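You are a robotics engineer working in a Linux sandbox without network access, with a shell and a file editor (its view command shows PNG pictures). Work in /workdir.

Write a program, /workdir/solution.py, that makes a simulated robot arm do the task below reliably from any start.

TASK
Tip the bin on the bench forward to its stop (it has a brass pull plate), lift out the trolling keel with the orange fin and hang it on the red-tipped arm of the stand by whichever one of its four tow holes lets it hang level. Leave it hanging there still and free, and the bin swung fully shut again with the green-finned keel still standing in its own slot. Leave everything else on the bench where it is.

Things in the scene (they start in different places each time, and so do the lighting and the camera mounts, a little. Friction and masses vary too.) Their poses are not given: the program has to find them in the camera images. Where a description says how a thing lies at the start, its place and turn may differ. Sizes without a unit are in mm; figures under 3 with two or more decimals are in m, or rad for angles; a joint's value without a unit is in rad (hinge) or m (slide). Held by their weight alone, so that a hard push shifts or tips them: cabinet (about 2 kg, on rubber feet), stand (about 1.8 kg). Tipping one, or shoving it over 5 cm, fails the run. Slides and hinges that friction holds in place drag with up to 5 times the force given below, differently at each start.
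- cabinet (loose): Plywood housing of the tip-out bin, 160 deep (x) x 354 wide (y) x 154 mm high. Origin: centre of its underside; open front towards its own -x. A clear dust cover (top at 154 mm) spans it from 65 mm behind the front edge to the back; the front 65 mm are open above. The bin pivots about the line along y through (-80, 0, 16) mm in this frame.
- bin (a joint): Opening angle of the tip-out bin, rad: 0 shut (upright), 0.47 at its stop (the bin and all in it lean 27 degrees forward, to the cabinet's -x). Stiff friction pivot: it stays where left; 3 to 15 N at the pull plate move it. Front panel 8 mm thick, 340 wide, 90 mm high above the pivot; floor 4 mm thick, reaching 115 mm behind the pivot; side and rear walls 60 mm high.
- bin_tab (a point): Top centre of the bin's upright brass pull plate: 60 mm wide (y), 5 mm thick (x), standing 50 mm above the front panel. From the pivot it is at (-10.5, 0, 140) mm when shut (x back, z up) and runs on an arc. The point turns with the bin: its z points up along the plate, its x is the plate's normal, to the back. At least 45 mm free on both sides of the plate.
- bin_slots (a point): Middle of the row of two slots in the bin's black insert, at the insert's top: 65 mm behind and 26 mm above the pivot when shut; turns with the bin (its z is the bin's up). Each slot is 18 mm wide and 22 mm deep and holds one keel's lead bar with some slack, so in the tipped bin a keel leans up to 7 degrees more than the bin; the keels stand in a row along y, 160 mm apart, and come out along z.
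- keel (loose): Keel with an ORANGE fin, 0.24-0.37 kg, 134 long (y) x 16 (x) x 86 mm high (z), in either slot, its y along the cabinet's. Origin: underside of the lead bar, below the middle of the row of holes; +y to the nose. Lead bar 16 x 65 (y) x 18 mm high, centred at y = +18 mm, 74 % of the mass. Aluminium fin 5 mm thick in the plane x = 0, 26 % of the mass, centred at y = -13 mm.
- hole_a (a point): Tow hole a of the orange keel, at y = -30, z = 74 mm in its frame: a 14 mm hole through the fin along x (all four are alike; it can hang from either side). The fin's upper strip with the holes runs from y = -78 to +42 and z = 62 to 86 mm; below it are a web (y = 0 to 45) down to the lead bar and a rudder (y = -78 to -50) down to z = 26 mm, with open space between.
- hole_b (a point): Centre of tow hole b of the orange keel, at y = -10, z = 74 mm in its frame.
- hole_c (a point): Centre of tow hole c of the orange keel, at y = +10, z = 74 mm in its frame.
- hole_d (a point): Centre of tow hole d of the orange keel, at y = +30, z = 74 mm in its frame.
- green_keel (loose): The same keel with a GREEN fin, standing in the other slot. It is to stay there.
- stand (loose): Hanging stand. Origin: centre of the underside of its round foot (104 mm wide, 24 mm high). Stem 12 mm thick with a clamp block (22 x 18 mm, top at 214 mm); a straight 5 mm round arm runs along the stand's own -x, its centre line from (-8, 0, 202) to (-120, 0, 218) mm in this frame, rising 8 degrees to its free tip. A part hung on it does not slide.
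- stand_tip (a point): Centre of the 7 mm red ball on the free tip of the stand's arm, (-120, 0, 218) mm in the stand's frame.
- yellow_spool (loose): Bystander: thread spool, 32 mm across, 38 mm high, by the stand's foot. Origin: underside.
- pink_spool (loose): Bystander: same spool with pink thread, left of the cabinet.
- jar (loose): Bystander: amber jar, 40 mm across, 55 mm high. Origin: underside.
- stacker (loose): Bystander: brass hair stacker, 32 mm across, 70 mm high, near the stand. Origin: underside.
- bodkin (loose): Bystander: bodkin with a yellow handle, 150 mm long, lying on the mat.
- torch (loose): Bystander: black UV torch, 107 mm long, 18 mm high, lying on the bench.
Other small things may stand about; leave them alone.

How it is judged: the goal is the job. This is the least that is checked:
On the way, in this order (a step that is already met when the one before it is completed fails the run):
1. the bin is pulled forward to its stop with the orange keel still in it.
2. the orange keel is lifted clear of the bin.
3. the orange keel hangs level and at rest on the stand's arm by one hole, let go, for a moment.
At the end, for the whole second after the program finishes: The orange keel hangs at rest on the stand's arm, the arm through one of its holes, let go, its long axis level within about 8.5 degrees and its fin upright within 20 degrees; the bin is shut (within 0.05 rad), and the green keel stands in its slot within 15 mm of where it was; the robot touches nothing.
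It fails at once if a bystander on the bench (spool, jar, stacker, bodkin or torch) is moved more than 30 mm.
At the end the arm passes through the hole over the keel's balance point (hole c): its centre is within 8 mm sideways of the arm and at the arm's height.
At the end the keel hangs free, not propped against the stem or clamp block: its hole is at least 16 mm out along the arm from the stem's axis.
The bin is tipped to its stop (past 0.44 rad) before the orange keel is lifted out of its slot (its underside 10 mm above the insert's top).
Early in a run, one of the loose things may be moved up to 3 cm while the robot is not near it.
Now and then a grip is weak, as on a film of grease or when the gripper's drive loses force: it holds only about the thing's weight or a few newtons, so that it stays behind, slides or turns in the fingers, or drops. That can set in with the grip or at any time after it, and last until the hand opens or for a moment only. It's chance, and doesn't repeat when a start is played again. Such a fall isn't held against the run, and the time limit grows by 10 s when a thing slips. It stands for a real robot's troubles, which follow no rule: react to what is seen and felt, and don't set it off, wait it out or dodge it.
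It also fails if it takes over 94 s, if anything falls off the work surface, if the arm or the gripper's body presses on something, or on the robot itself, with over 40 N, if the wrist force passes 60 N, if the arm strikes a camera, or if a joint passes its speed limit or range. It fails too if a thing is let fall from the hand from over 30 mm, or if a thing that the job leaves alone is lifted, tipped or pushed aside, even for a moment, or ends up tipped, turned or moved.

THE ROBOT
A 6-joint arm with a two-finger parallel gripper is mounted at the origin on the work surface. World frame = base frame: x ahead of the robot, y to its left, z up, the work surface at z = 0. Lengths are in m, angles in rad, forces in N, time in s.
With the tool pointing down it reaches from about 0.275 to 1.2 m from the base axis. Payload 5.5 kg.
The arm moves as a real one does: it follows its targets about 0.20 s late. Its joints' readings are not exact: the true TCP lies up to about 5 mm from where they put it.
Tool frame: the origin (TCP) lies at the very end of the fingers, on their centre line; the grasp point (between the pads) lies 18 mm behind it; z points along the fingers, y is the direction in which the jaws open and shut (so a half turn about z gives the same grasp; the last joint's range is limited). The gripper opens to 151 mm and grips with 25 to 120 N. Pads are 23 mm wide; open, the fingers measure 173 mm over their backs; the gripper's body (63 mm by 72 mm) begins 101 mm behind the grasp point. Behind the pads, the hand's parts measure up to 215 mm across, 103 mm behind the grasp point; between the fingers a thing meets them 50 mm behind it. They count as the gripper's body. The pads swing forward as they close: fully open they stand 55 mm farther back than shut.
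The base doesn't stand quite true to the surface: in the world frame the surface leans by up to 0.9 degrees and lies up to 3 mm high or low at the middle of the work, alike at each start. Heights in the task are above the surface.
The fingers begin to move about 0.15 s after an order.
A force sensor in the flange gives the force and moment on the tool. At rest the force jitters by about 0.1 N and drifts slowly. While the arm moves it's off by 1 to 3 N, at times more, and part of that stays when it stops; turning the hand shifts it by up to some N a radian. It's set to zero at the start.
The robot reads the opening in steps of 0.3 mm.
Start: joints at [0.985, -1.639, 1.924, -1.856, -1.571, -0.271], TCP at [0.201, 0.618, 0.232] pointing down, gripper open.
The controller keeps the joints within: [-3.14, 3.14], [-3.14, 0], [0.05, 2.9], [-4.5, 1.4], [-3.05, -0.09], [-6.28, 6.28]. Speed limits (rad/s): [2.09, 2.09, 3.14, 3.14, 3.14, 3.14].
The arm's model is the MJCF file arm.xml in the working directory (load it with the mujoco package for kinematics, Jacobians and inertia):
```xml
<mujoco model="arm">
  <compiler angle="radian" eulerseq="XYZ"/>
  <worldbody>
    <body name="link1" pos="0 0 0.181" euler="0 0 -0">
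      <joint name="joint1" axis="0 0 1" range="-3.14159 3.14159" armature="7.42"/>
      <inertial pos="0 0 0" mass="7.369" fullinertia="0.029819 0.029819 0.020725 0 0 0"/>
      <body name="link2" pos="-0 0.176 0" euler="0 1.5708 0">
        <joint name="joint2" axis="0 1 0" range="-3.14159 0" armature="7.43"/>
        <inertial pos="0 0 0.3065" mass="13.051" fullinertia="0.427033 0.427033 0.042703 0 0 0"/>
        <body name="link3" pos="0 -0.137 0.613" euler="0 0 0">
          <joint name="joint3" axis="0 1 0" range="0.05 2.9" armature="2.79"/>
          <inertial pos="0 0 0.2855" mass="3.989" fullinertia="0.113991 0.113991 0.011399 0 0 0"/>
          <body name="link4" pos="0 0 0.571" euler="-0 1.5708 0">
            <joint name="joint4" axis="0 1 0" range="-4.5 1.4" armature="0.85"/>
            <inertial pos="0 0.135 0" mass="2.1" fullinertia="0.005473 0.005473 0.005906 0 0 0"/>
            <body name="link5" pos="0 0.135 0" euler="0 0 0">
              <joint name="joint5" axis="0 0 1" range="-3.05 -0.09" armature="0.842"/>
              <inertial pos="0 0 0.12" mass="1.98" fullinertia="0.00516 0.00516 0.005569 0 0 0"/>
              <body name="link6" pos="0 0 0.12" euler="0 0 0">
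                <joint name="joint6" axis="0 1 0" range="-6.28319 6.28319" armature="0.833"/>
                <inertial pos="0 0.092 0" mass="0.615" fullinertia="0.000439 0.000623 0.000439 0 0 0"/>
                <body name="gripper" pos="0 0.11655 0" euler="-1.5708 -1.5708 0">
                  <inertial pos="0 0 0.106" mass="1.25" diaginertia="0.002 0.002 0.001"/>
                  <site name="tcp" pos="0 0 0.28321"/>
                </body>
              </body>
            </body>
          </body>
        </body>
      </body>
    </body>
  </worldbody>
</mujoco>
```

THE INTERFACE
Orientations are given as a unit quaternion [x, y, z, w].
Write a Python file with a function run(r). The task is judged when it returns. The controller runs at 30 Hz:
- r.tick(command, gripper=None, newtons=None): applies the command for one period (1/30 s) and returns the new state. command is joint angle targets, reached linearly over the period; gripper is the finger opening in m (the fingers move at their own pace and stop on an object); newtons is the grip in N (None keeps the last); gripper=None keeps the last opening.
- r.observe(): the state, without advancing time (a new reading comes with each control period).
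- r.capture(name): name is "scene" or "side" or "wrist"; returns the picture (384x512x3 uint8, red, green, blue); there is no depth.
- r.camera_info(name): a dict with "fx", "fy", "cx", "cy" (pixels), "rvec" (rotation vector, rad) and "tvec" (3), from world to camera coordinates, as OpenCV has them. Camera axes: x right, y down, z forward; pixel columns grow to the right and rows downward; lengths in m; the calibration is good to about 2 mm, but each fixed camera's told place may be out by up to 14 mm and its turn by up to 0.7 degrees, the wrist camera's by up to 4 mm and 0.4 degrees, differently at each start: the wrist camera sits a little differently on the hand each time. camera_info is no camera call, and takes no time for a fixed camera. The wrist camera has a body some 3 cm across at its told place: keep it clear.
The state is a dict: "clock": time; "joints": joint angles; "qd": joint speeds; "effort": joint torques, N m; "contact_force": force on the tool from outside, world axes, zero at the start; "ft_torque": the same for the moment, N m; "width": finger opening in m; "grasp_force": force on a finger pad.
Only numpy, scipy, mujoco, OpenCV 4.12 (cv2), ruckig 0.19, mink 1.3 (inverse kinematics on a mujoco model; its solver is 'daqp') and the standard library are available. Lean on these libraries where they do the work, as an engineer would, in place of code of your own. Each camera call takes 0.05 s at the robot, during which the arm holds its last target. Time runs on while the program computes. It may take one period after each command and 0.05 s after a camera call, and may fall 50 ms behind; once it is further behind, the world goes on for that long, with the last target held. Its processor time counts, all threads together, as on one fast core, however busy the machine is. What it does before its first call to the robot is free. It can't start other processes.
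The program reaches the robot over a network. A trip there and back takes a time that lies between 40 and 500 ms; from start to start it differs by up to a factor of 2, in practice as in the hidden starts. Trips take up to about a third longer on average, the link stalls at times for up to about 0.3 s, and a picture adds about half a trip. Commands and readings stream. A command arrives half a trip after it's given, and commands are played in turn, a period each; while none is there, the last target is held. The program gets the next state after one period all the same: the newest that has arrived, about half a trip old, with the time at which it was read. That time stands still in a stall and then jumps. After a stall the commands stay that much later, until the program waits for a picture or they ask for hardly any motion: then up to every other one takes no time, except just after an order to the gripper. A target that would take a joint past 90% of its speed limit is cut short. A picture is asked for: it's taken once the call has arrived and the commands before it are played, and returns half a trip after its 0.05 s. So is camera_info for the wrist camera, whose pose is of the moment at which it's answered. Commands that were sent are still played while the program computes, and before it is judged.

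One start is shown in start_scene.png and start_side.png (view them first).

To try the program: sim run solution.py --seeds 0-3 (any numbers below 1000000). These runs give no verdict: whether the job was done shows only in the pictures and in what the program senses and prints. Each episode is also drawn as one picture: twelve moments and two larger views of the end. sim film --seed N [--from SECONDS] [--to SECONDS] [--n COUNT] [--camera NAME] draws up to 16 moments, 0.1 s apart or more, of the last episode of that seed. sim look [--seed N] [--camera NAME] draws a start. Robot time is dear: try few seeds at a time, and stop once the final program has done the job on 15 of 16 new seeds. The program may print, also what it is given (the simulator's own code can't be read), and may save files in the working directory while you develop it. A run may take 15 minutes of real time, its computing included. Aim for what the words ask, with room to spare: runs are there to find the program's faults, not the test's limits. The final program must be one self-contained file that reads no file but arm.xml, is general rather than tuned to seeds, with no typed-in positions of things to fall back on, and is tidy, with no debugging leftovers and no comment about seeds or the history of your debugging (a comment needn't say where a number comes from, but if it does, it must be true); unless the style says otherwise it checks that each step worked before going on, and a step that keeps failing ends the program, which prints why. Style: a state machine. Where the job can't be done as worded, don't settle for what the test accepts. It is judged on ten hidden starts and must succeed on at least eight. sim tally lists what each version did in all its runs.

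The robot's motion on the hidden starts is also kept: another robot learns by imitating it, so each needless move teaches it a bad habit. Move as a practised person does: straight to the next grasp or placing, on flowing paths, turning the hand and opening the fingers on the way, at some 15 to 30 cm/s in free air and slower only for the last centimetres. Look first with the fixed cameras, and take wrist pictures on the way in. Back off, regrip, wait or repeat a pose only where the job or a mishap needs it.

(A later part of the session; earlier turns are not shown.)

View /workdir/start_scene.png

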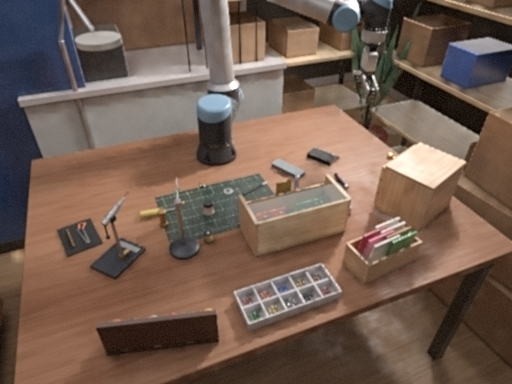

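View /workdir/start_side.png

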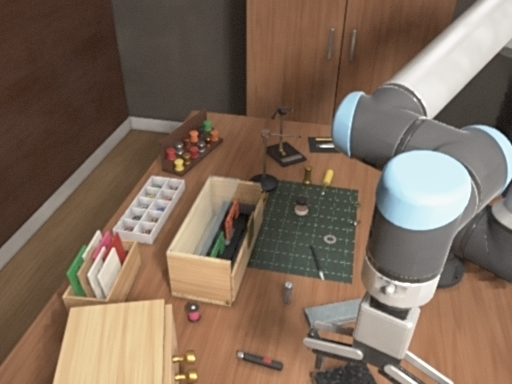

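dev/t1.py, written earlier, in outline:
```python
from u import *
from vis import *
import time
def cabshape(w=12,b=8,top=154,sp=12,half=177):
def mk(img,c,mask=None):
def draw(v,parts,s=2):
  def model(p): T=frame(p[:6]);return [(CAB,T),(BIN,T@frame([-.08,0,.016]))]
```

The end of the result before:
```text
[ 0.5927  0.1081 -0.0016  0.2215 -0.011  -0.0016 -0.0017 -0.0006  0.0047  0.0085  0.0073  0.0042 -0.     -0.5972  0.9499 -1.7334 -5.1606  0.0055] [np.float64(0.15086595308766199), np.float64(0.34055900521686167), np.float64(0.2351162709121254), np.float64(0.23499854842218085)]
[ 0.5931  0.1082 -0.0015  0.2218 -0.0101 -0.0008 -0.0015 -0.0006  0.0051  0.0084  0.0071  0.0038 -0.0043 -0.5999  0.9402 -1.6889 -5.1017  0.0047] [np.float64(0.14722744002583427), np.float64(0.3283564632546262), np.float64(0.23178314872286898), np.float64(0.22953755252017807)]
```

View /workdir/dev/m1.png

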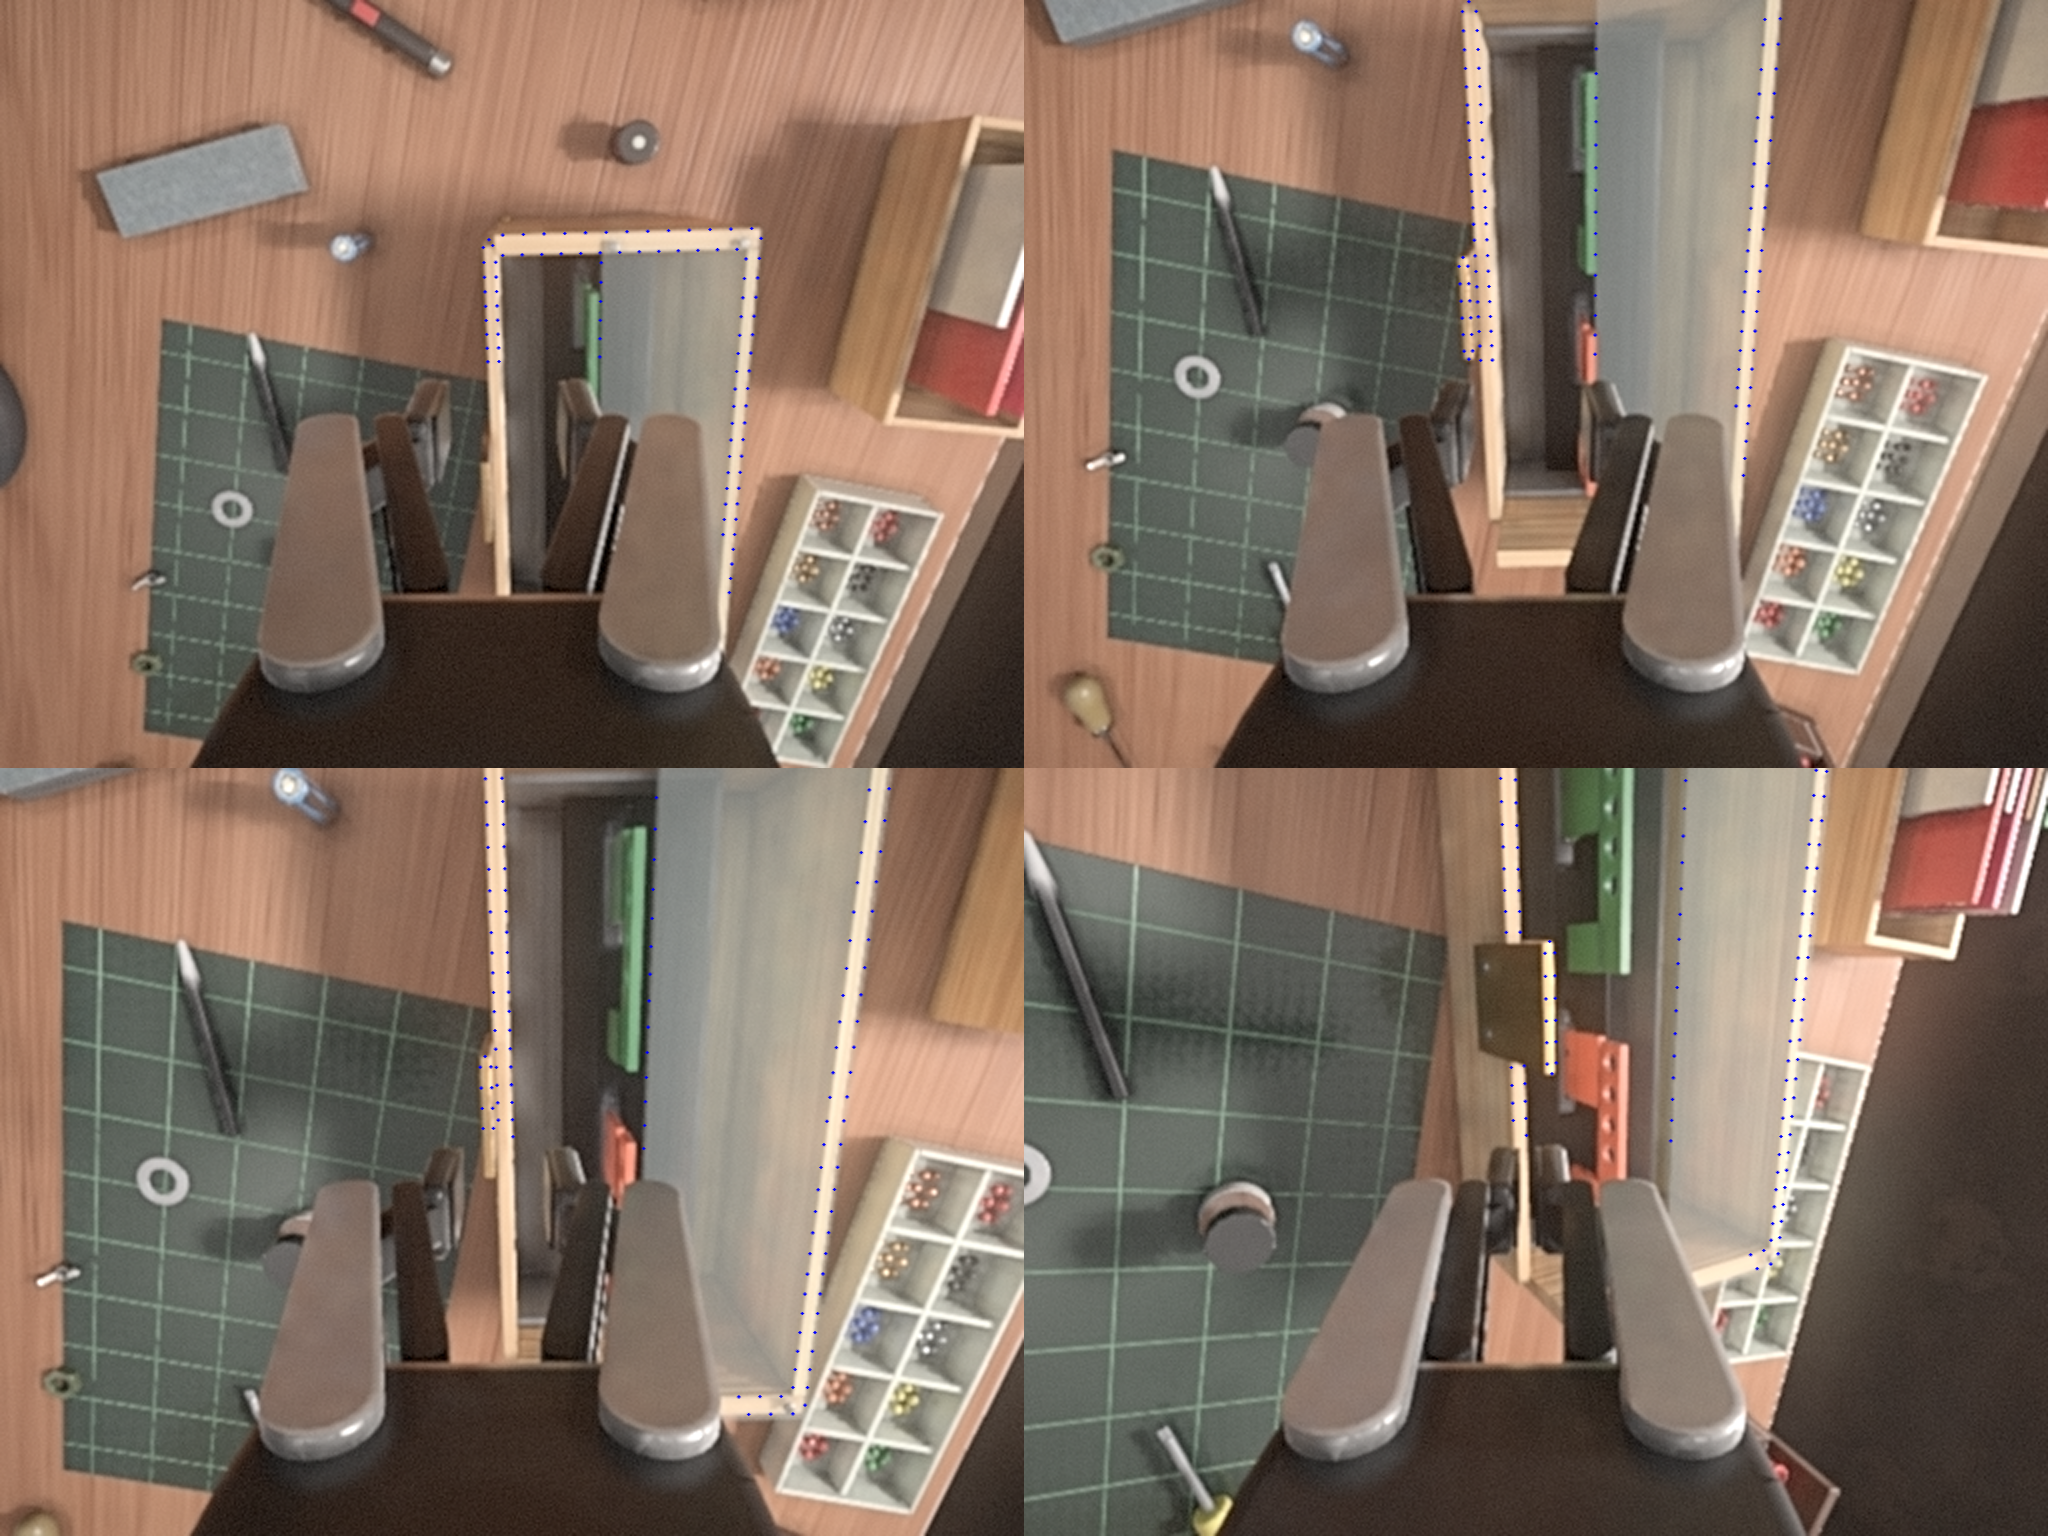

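```bash
cd /workdir; for i in $(seq 1 12); do f=$(sim look --seed $i --camera wrist | awk '{print $2}'); mv $f dev/look/wrist_$i.png; done; cd dev; cat > t3.py <<'E'
from t1 import *
ims=[]
for s in range(1,13):
    im=cv2.imread(f'look/wrist_{s}.png');g=cv2.GaussianBlur(np.log(im.astype(np.float32).mean(2)+20),None,.8)
    gx=np.tanh(cv2.Sobel(g,-1,1,0,scale=1/8)/.06)
    out=[]
    for a,b in [(215,262),(215,238),(238,262),(300,345)]:
        band=gx[a:b]
        c=-sum(np.convolve(r,r) for r in band)[472:552];k=c.argmax();d=.5*(c[k-1]-c[k+1])/(c[k-1]-2*c[k]+c[k+1])
        out+=[(472+k+d)/2,np.max(np.r_[c[:k-8],c[k+9:]])/c[k]]
    print(s,np.round(out,2));ims.append(im[170:360])
mont(ims,3,'m1.png',1.25)
E
python t3.py
cat > t4.py <<'E'
from t1 import *
d=pickle.load(open(glob.glob('p0_*')[0],'rb'))
def views(s):
    out=[]
    for n in ['scene','side']:
        im=cv2.imread(f'look/{n}_{s}.png')[...,::-1].copy();ref=d[n][0]
        sift=cv2.SIFT_create(contrastThreshold=.02);k1,d1=sift.detectAndCompute(im,None);k2,d2=sift.detectAndCompute(ref,None)
        m=[a for a,b in cv2.BFMatcher().knnMatch(d1,d2,2) if a.distance<.75*b.distance]
        H,_=cv2.findHomography(np.array([k1[a.queryIdx].pt for a in m]),np.array([k2[a.trainIdx].pt for a in m]),cv2.RANSAC,2)
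        out.append((cv2.warpPerspective(im,H,(512,384),flags=cv2.INTER_CUBIC,borderMode=cv2.BORDER_REPLICATE),d[n][1]))
    return out
pickle.dump({s:views(s) for s in range(1,25)},open('looks.pkl','wb'))
E
python t4.py
```

View /workdir/dev/m1.png

```text
1 [249.6    0.23 249.57   0.23 249.7    0.5  245.1    0.57]
2 [255.98   0.12 255.81   0.23 256.22   0.16 255.68   0.32]
3 [255.21   0.18 255.15   0.2  255.31   0.22 255.1    0.19]
4 [255.45   0.13 255.5    0.12 255.38   0.54 254.97   0.17]
5 [256.54   0.36 256.49   0.25 259.72   0.78 257.63   0.39]
6 [257.3    0.11 257.24   0.32 257.39   0.25 255.56   0.33]
7 [253.29   0.27 253.49   0.37 252.99   0.16 249.01   0.44]
8 [252.62   0.29 252.39   0.26 252.8    0.53 248.15   0.35]
9 [257.97   0.23 257.79   0.53 258.18   0.19 259.75   0.34]
10 [250.08   0.23 250.13   0.33 249.94   0.57 245.71   0.45]
11 [257.57   0.17 257.31   0.14 257.82   0.27 257.29   0.3 ]
12 [253.23   0.15 253.34   0.35 253.11   0.37 253.96   0.37]
```

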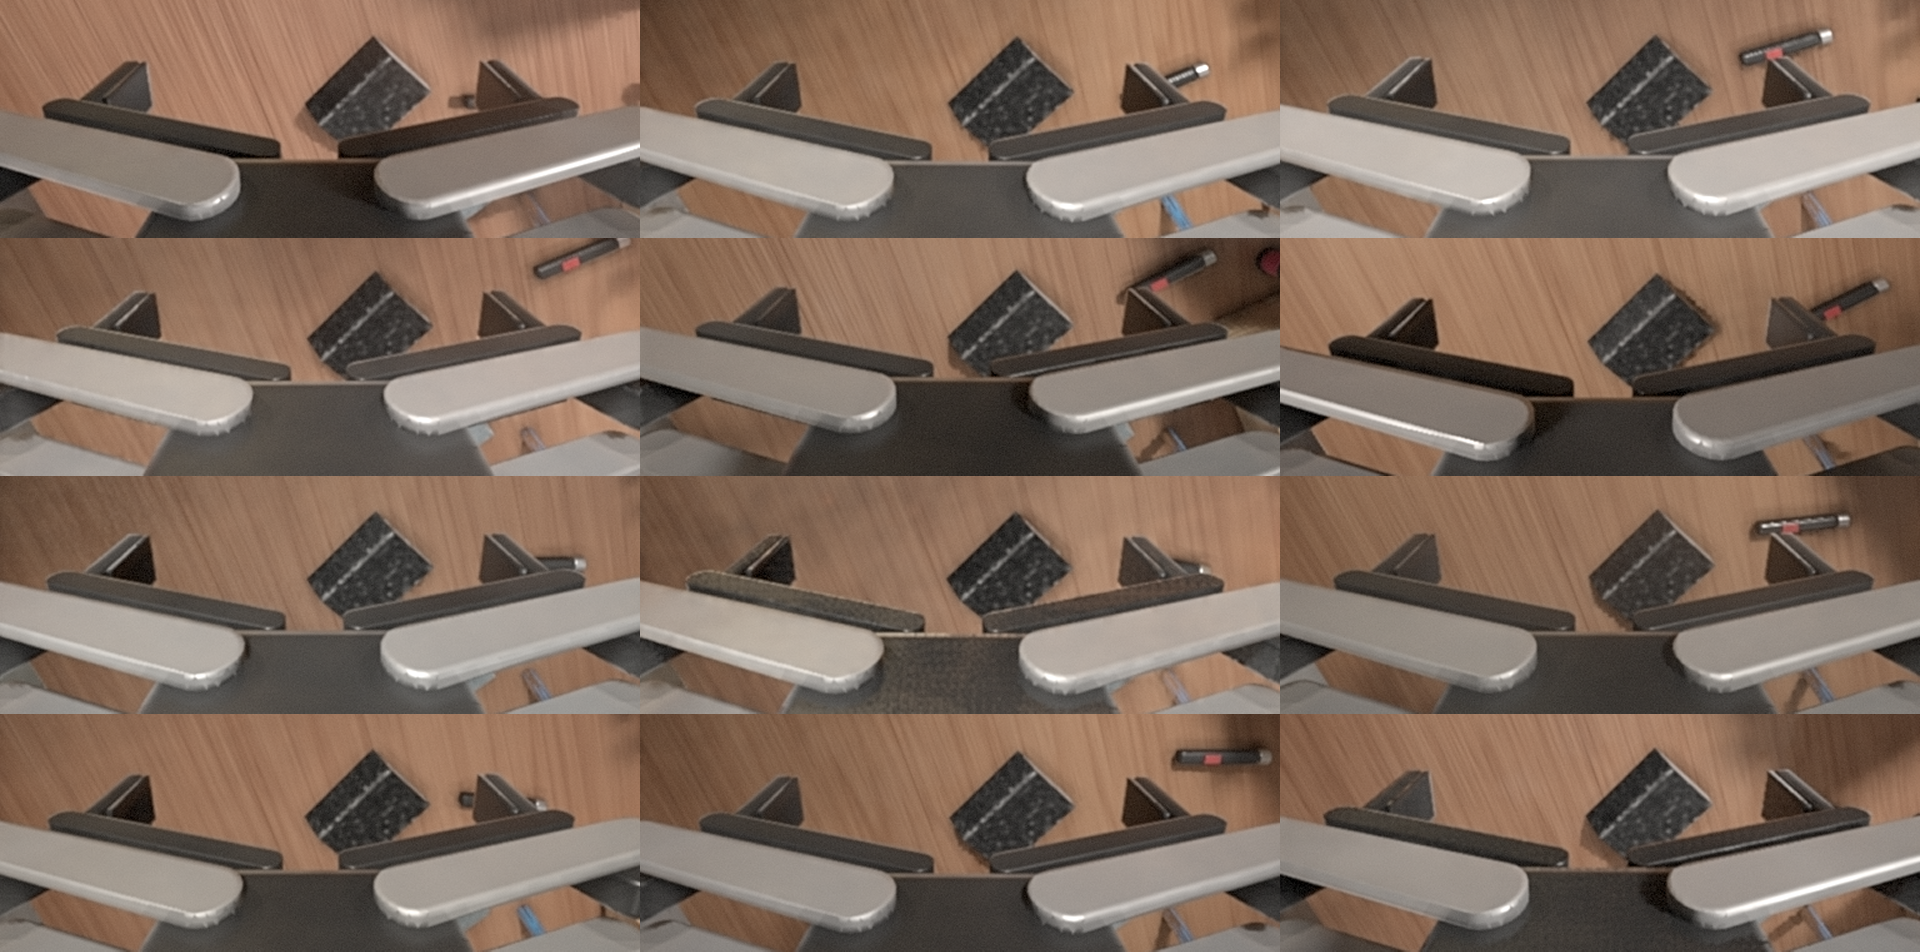

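```bash
cd /workdir/dev; cat > t5.py <<'E'
from t1 import *
L=pickle.load(open('looks.pkl','rb'))
BOX=Shape([[(-80,-177,152),(80,-177,152),(80,177,152),(-80,177,152)],[(-88,-170,106),(-88,170,106)],
  [(-80,-177,0),(80,-177,0),(80,177,0),(-80,177,0),(-80,-177,0)]]+[[(x,y,0),(x,y,152)] for x in(-80,80) for y in (-177,177)],[(-80,80,-177,177,0,152)],40)
ring=[(52*np.cos(a),52*np.sin(a),5) for a in np.linspace(0,2*np.pi,17)]
FOOT=Shape([ring],[],30);STEM=Shape([[(0,0,30),(0,0,200)]],[],15);ARM=Shape([[(-12,0,202.6),(-120,0,218)]],[],8)
def best(S,*axes): return np.array([a[i] for a,i in zip(axes,np.unravel_index(S.argmax(),S.shape))])
ims=[]
for s in L:
    V=[mk(*a) for a in L[s]];t=time.time()
    ax=span(.65,.33,.015),span(0,.6,.015),span(0,.6,.075)
    SS=[scan(v,lambda p:[(BOX,frame(p))],*ax,2.0) for v in V]
    S=sum(ndimage.maximum_filter(a,(3,3,1)) for a in SS)+sum(SS)*.5;c=best(S,*ax)
    S2=S.copy();S2[np.linalg.norm(grid(*ax[:2])-c[:2],axis=2)<.07]=0;t1=time.time()-t
    ax2=span(.65,.33,.006),span(0,.6,.006),[0.]
    F=[]
    for v in V:
        f=scan(v,lambda p:[(FOOT,frame(p))],*ax2,1.2)[...,0];g=scan(v,lambda p:[(STEM,frame(p))],*ax2,1.2)[...,0]
        G=grid(*ax2[:2],[.012])[:,:,0];col=v.sample(v.project(G));dark=(col.max(2)-col.min(2)<25)&(col.mean(2)<140)
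        yy,xx=np.mgrid[-12:13,-12:13]*6;rr=np.hypot(xx,yy);k=(rr<44)/(rr<44).sum()-((rr>60)&(rr<73))/((rr>60)&(rr<73)).sum()
        dk=cv2.filter2D(dark.astype(np.float32),-1,k)
        F.append(f+g+.5*dk)
    T=sum(ndimage.maximum_filter(a,5) for a in F)+.3*sum(F);b=best(T,*ax2[:2]);T2=T.copy();T2[np.linalg.norm(grid(*ax2[:2])-b,axis=2)<.07]=0
    ax3=span(b[0],.021,.003),span(b[1],.021,.003),span(0,.8,.04)
    A=[scan(v,lambda p:[(x,frame(p)) for x in (FOOT,STEM,ARM)],*ax3,1.0) for v in V]
    k=sum(a.max((0,1)) for a in A).argmax();bb=[best(a[...,k],*ax3[:2]) for a in A]
    print(s,c,round(S2.max()/S.max(),2),S.max().round(2),'|',b,round(T2.max()/T.max(),2),T.max().round(2),ax3[2][k].round(2),[ax3[2][a.max((0,1)).argmax()].round(2) for a in A],round(t1,2),round(time.time()-t,2))
    o=[draw(v,[(BOX,frame([c[0],c[1],0,c[2]]))]+[(x,frame([q[0],q[1],0,ax3[2][k]])) for x in (FOOT,ARM)],2) for v,q in zip(V,bb)]
    ims.append(np.hstack([o[0][300:620,240:740],o[1][200:520,330:680]]))
mont(ims,3,'m1.png',.78)
E
python t5.py
```

View /workdir/dev/m1.png

```text
1 [0.59  0.12  0.225] 0.5 1.27 | [ 0.59  -0.366] 0.43 3.03 -0.24 [np.float64(-0.36), np.float64(-0.2)] 0.18 0.3
2 [ 0.56  0.03 -0.15] 0.58 0.93 | [ 0.566 -0.366] 0.67 2.33 -0.2 [np.float64(-0.16), np.float64(-0.2)] 0.16 0.28
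3 [0.635 0.165 0.075] 0.56 1.02 | [ 0.638 -0.186] 0.59 2.18 -0.2 [np.float64(-0.2), np.float64(-0.08)] 0.16 0.27
4 [0.665 0.12  0.075] 0.68 0.58 | [ 0.644 -0.318] 0.78 1.66 -0.12 [np.float64(-0.12), np.float64(0.68)] 0.16 0.27
5 [0.545 0.225 0.15 ] 0.62 1.06 | [ 0.572 -0.234] 0.47 2.89 -0.04 [np.float64(-0.04), np.float64(-0.12)] 0.15 0.26
6 [0.59 0.09 0.  ] 0.47 0.75 | [ 0.602 -0.264] 0.91 1.66 -0.28 [np.float64(-0.32), np.float64(-0.52)] 0.15 0.26
7 [ 0.68   0.21  -0.075] 0.66 0.71 | [ 0.644 -0.234] 0.45 2.81 0.2 [np.float64(0.16), np.float64(0.0)] 0.15 0.26
8 [0.68  0.165 0.225] 0.77 0.49 | [ 0.614 -0.252] 0.48 2.27 -0.16 [np.float64(-0.16), np.float64(-0.24)] 0.15 0.26
9 [0.695 0.15  0.15 ] 0.64 0.79 | [ 0.668 -0.186] 0.56 2.26 -0.16 [np.float64(-0.08), np.float64(-0.36)] 0.15 0.27
10 [0.575 0.06  0.   ] 0.54 0.79 | [ 0.38 -0.6 ] 0.91 1.11 0.8 [np.float64(0.64), np.float64(0.8)] 0.16 0.27
11 [ 0.605  0.075 -0.225] 0.62 0.88 | [ 0.59  -0.384] 0.44 2.65 0.08 [np.float64(0.08), np.float64(-0.24)] 0.16 0.27
12 [0.59  0.09  0.075] 0.5 1.13 | [ 0.59  -0.384] 0.4 2.76 -0.08 [np.float64(-0.04), np.float64(-0.28)] 0.15 0.27
13 [0.605 0.135 0.   ] 0.56 0.89 | [ 0.59 -0.24] 0.64 2.15 -0.16 [np.float64(-0.12), np.float64(-0.48)] 0.15 0.26
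14 [0.62  0.075 0.225] 0.6 0.95 | [ 0.584 -0.342] 0.41 2.63 0.04 [np.float64(0.12), np.float64(0.0)] 0.15 0.26
15 [0.635 0.195 0.15 ] 0.52 0.98 | [ 0.62  -0.156] 0.42 2.78 -0.24 [np.float64(-0.28), np.float64(-0.24)] 0.15 0.27
16 [0.605 0.15  0.   ] 0.48 0.96 | [ 0.59  -0.198] 0.7 2.26 0.08 [np.float64(0.08), np.float64(-0.12)] 0.16 0.27
17 [0.59  0.075 0.   ] 0.46 0.88 | [ 0.584 -0.264] 0.76 1.57 -0.04 [np.float64(0.0), np.float64(-0.6)] 0.16 0.27
18 [ 0.56   0.075 -0.15 ] 0.58 0.9 | [ 0.326 -0.6  ] 1.0 1.91 0.8 [np.float64(-0.6), np.float64(0.8)] 0.15 0.26
19 [ 0.665  0.225 -0.15 ] 0.74 0.64 | [ 0.656 -0.204] 0.64 2.7 -0.12 [np.float64(-0.12), np.float64(-0.12)] 0.15 0.26
20 [0.62  0.075 0.075] 0.64 0.78 | [ 0.578 -0.396] 0.6 2.78 0.16 [np.float64(0.16), np.float64(0.24)] 0.15 0.26
21 [0.68  0.12  0.225] 0.59 0.9 | [ 0.638 -0.198] 0.5 2.93 0.04 [np.float64(0.04), np.float64(-0.12)] 0.15 0.26
22 [0.59 0.18 0.15] 0.61 0.63 | [ 0.572 -0.228] 0.54 2.17 -0.12 [np.float64(-0.08), np.float64(-0.2)] 0.15 0.25
23 [ 0.56   0.075 -0.075] 0.46 0.99 | [ 0.578 -0.276] 0.86 1.47 0.12 [np.float64(0.12), np.float64(0.2)] 0.15 0.26
24 [0.635 0.06  0.075] 0.53 0.94 | [ 0.578 -0.3  ] 0.55 2.16 -0.32 [np.float64(-0.28), np.float64(-0.64)] 0.15 0.25
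```

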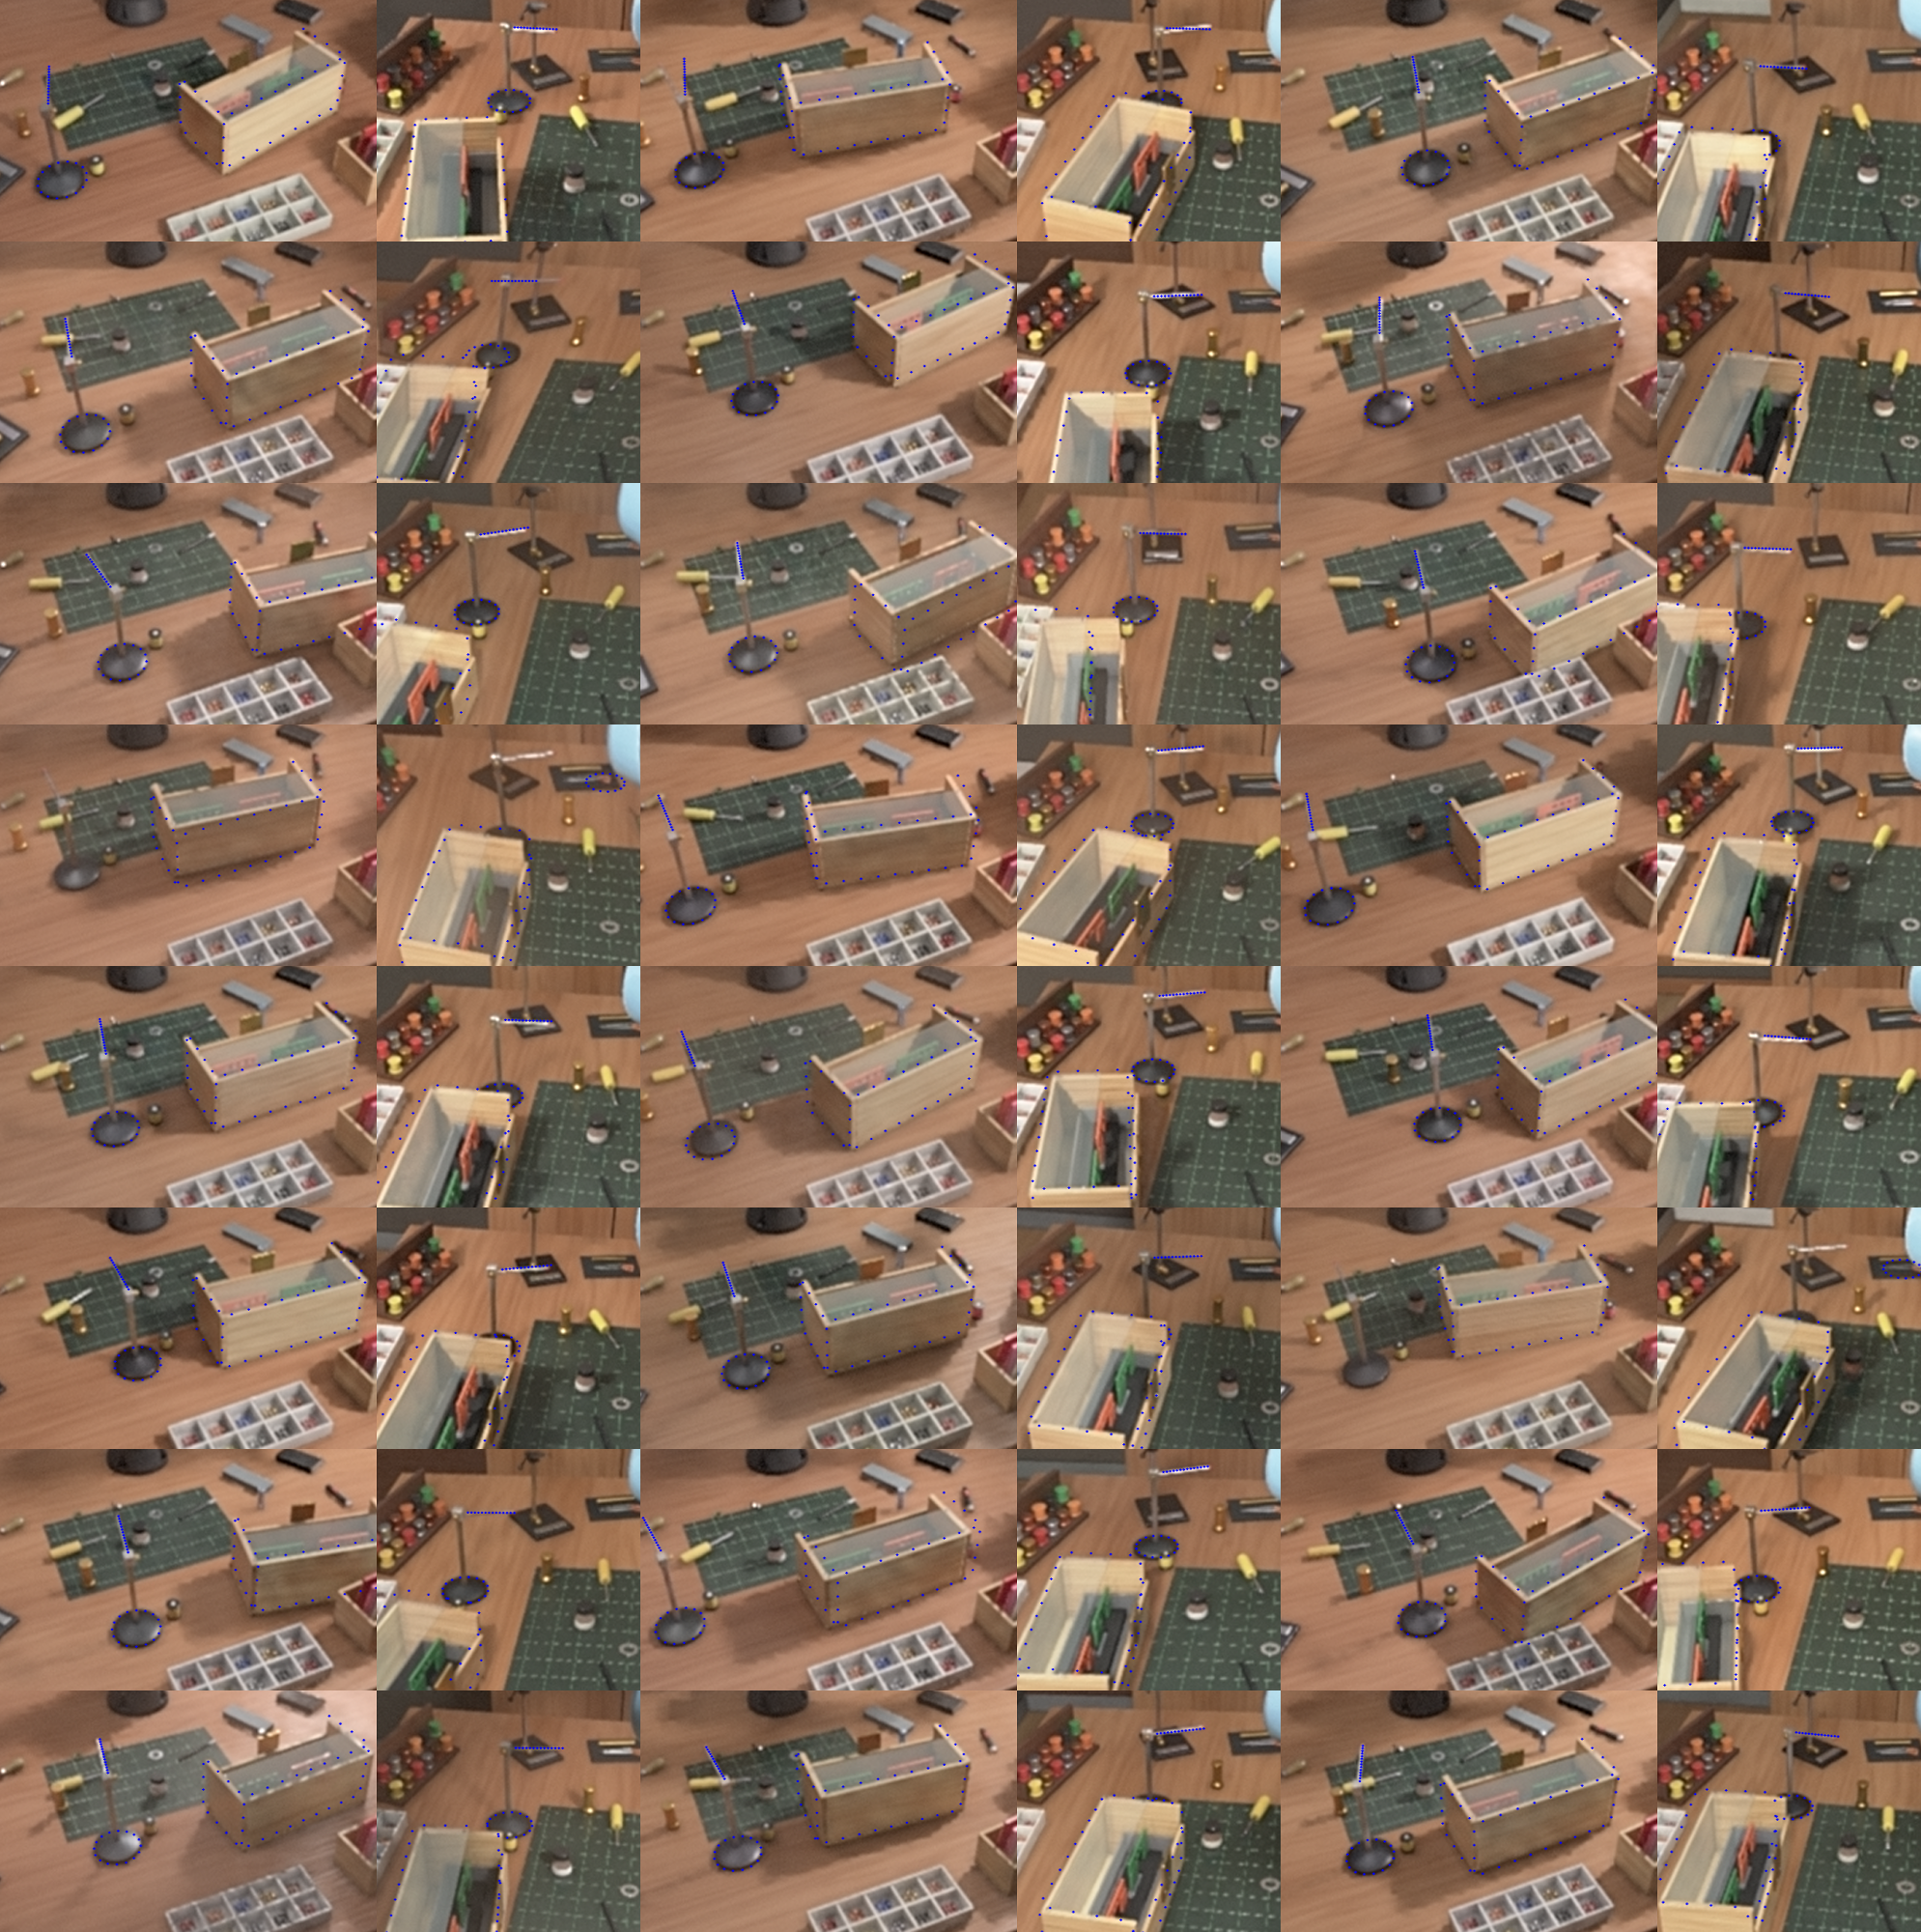

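```bash
cd /workdir/dev; cat > t6.py <<'E'
from t1 import *
L=pickle.load(open('looks.pkl','rb'))
ring=[(52*np.cos(a),52*np.sin(a),5) for a in np.linspace(0,2*np.pi,17)]
FOOT=Shape([ring],[],30);STEM=Shape([[(0,0,30),(0,0,200)]],[],15);ARM=Shape([[(-12,0,202.6),(-120,0,218)]],[],8)
def best(S,*axes): return np.array([a[i] for a,i in zip(axes,np.unravel_index(S.argmax(),S.shape))])
for s in L:
    V=[mk(*a) for a in L[s]];t=time.time()
    ax2=span(.65,.33,.006),span(0,.6,.006),[0.]
    F=[];D=[]
    for v in V:
        f=scan(v,lambda p:[(FOOT,frame(p)),(STEM,frame(p))],*ax2,1.2)[...,0]
        G=grid(*ax2[:2],[.008])[:,:,0];col=v.sample(v.project(G));warm=(col[...,0]-col[...,2])/(col[...,0]+30)
        c=[]
        for a in np.arange(12)*np.pi/6:
            e=np.array([np.cos(a),np.sin(a)])/.006
            c.append(ndimage.shift(warm,-e*.064,order=1,mode='nearest')-ndimage.shift(warm,-e*.04,order=1,mode='nearest'))
        dk=np.clip(np.array(c)/.12,-1,1).mean(0)
        F.append(f);D.append(dk)
    def mar(T):
        b=best(T,*ax2[:2]);T2=T.copy();T2[np.linalg.norm(grid(*ax2[:2])-b,axis=2)<.07]=0
        return b,round(float(T2.max()/T.max()),2),round(float(T.max()),2)
    print(s,mar(F[0]),mar(D[0]),mar(F[0]+D[0]),mar(F[0]+D[0]+.5*ndimage.maximum_filter(F[1],7)))
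E
python t6.py
```

```text
1 (array([ 0.602, -0.366]), 0.63, 0.37) (array([ 0.602, -0.372]), 0.85, 1.0) (array([ 0.602, -0.366]), 0.65, 1.37) (array([ 0.602, -0.366]), 0.62, 1.58)
2 (array([ 0.572, -0.36 ]), 0.5, 0.43) (array([ 0.578, -0.366]), 0.78, 0.99) (array([ 0.578, -0.366]), 0.58, 1.4) (array([ 0.578, -0.366]), 0.59, 1.49)
3 (array([ 0.644, -0.186]), 0.53, 0.37) (array([ 0.644, -0.192]), 0.84, 1.0) (array([ 0.644, -0.186]), 0.65, 1.35) (array([ 0.644, -0.186]), 0.64, 1.49)
4 (array([ 0.656, -0.324]), 0.49, 0.38) (array([ 0.656, -0.318]), 0.79, 1.0) (array([ 0.656, -0.324]), 0.61, 1.38) (array([ 0.656, -0.324]), 0.64, 1.39)
5 (array([ 0.584, -0.24 ]), 0.96, 0.29) (array([ 0.59 , -0.234]), 0.77, 0.94) (array([ 0.59, -0.24]), 0.66, 1.17) (array([ 0.59, -0.24]), 0.6, 1.39)
6 (array([ 0.602, -0.258]), 0.85, 0.3) (array([ 0.608, -0.252]), 0.84, 1.0) (array([ 0.608, -0.258]), 0.74, 1.27) (array([ 0.608, -0.258]), 0.76, 1.35)
7 (array([ 0.656, -0.24 ]), 0.56, 0.34) (array([ 0.656, -0.228]), 0.73, 0.99) (array([ 0.656, -0.246]), 0.59, 1.31) (array([ 0.656, -0.246]), 0.57, 1.49)
8 (array([ 0.626, -0.258]), 0.54, 0.35) (array([ 0.632, -0.246]), 0.76, 1.0) (array([ 0.626, -0.258]), 0.65, 1.31) (array([ 0.62 , -0.252]), 0.66, 1.41)
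9 (array([ 0.68 , -0.186]), 0.64, 0.38) (array([ 0.674, -0.192]), 0.79, 1.0) (array([ 0.68 , -0.186]), 0.61, 1.38) (array([ 0.68 , -0.186]), 0.62, 1.46)
10 (array([ 0.53 , -0.312]), 0.97, 0.22) (array([ 0.536, -0.306]), 0.88, 0.79) (array([ 0.536, -0.312]), 0.75, 0.95) (array([ 0.536, -0.312]), 0.82, 0.93)
11 (array([ 0.596, -0.384]), 0.54, 0.4) (array([ 0.596, -0.384]), 0.76, 1.0) (array([ 0.596, -0.384]), 0.63, 1.4) (array([ 0.596, -0.384]), 0.62, 1.55)
12 (array([ 0.602, -0.39 ]), 0.83, 0.33) (array([ 0.596, -0.384]), 0.72, 1.0) (array([ 0.602, -0.39 ]), 0.6, 1.33) (array([ 0.602, -0.39 ]), 0.58, 1.5)
13 (array([ 0.602, -0.24 ]), 0.73, 0.32) (array([ 0.608, -0.246]), 0.84, 1.0) (array([ 0.602, -0.24 ]), 0.69, 1.29) (array([ 0.602, -0.24 ]), 0.63, 1.42)
14 (array([ 0.596, -0.336]), 0.72, 0.33) (array([ 0.602, -0.33 ]), 0.69, 0.99) (array([ 0.596, -0.336]), 0.59, 1.25) (array([ 0.596, -0.336]), 0.55, 1.38)
15 (array([ 0.626, -0.156]), 0.63, 0.4) (array([ 0.626, -0.156]), 0.77, 1.0) (array([ 0.626, -0.156]), 0.61, 1.4) (array([ 0.626, -0.156]), 0.6, 1.57)
16 (array([ 0.602, -0.192]), 0.69, 0.36) (array([ 0.608, -0.192]), 0.76, 1.0) (array([ 0.602, -0.192]), 0.64, 1.31) (array([ 0.602, -0.192]), 0.67, 1.47)
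17 (array([ 0.596, -0.264]), 0.77, 0.28) (array([ 0.602, -0.252]), 0.75, 1.0) (array([ 0.602, -0.264]), 0.71, 1.22) (array([ 0.596, -0.264]), 0.73, 1.29)
18 (array([ 0.578, -0.3  ]), 0.84, 0.29) (array([ 0.584, -0.3  ]), 0.85, 0.91) (array([ 0.584, -0.3  ]), 0.72, 1.19) (array([ 0.584, -0.3  ]), 0.74, 1.28)
19 (array([ 0.668, -0.216]), 0.65, 0.39) (array([ 0.668, -0.222]), 0.76, 1.0) (array([ 0.668, -0.216]), 0.6, 1.38) (array([ 0.668, -0.216]), 0.61, 1.54)
20 (array([ 0.578, -0.402]), 0.46, 0.42) (array([ 0.578, -0.402]), 0.77, 1.0) (array([ 0.578, -0.402]), 0.56, 1.42) (array([ 0.578, -0.402]), 0.55, 1.58)
21 (array([ 0.644, -0.198]), 0.69, 0.36) (array([ 0.644, -0.198]), 0.77, 1.0) (array([ 0.644, -0.198]), 0.65, 1.36) (array([ 0.644, -0.198]), 0.63, 1.56)
22 (array([ 0.59 , -0.234]), 0.74, 0.27) (array([ 0.59 , -0.228]), 0.82, 0.91) (array([ 0.59 , -0.234]), 0.69, 1.14) (array([ 0.584, -0.234]), 0.68, 1.23)
23 (array([ 0.584, -0.276]), 0.79, 0.25) (array([ 0.596, -0.276]), 0.84, 0.93) (array([ 0.59 , -0.276]), 0.68, 1.16) (array([ 0.59 , -0.276]), 0.67, 1.25)
24 (array([ 0.59, -0.3 ]), 0.64, 0.33) (array([ 0.596, -0.288]), 0.81, 0.92) (array([ 0.596, -0.294]), 0.66, 1.21) (array([ 0.596, -0.294]), 0.65, 1.33)
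```

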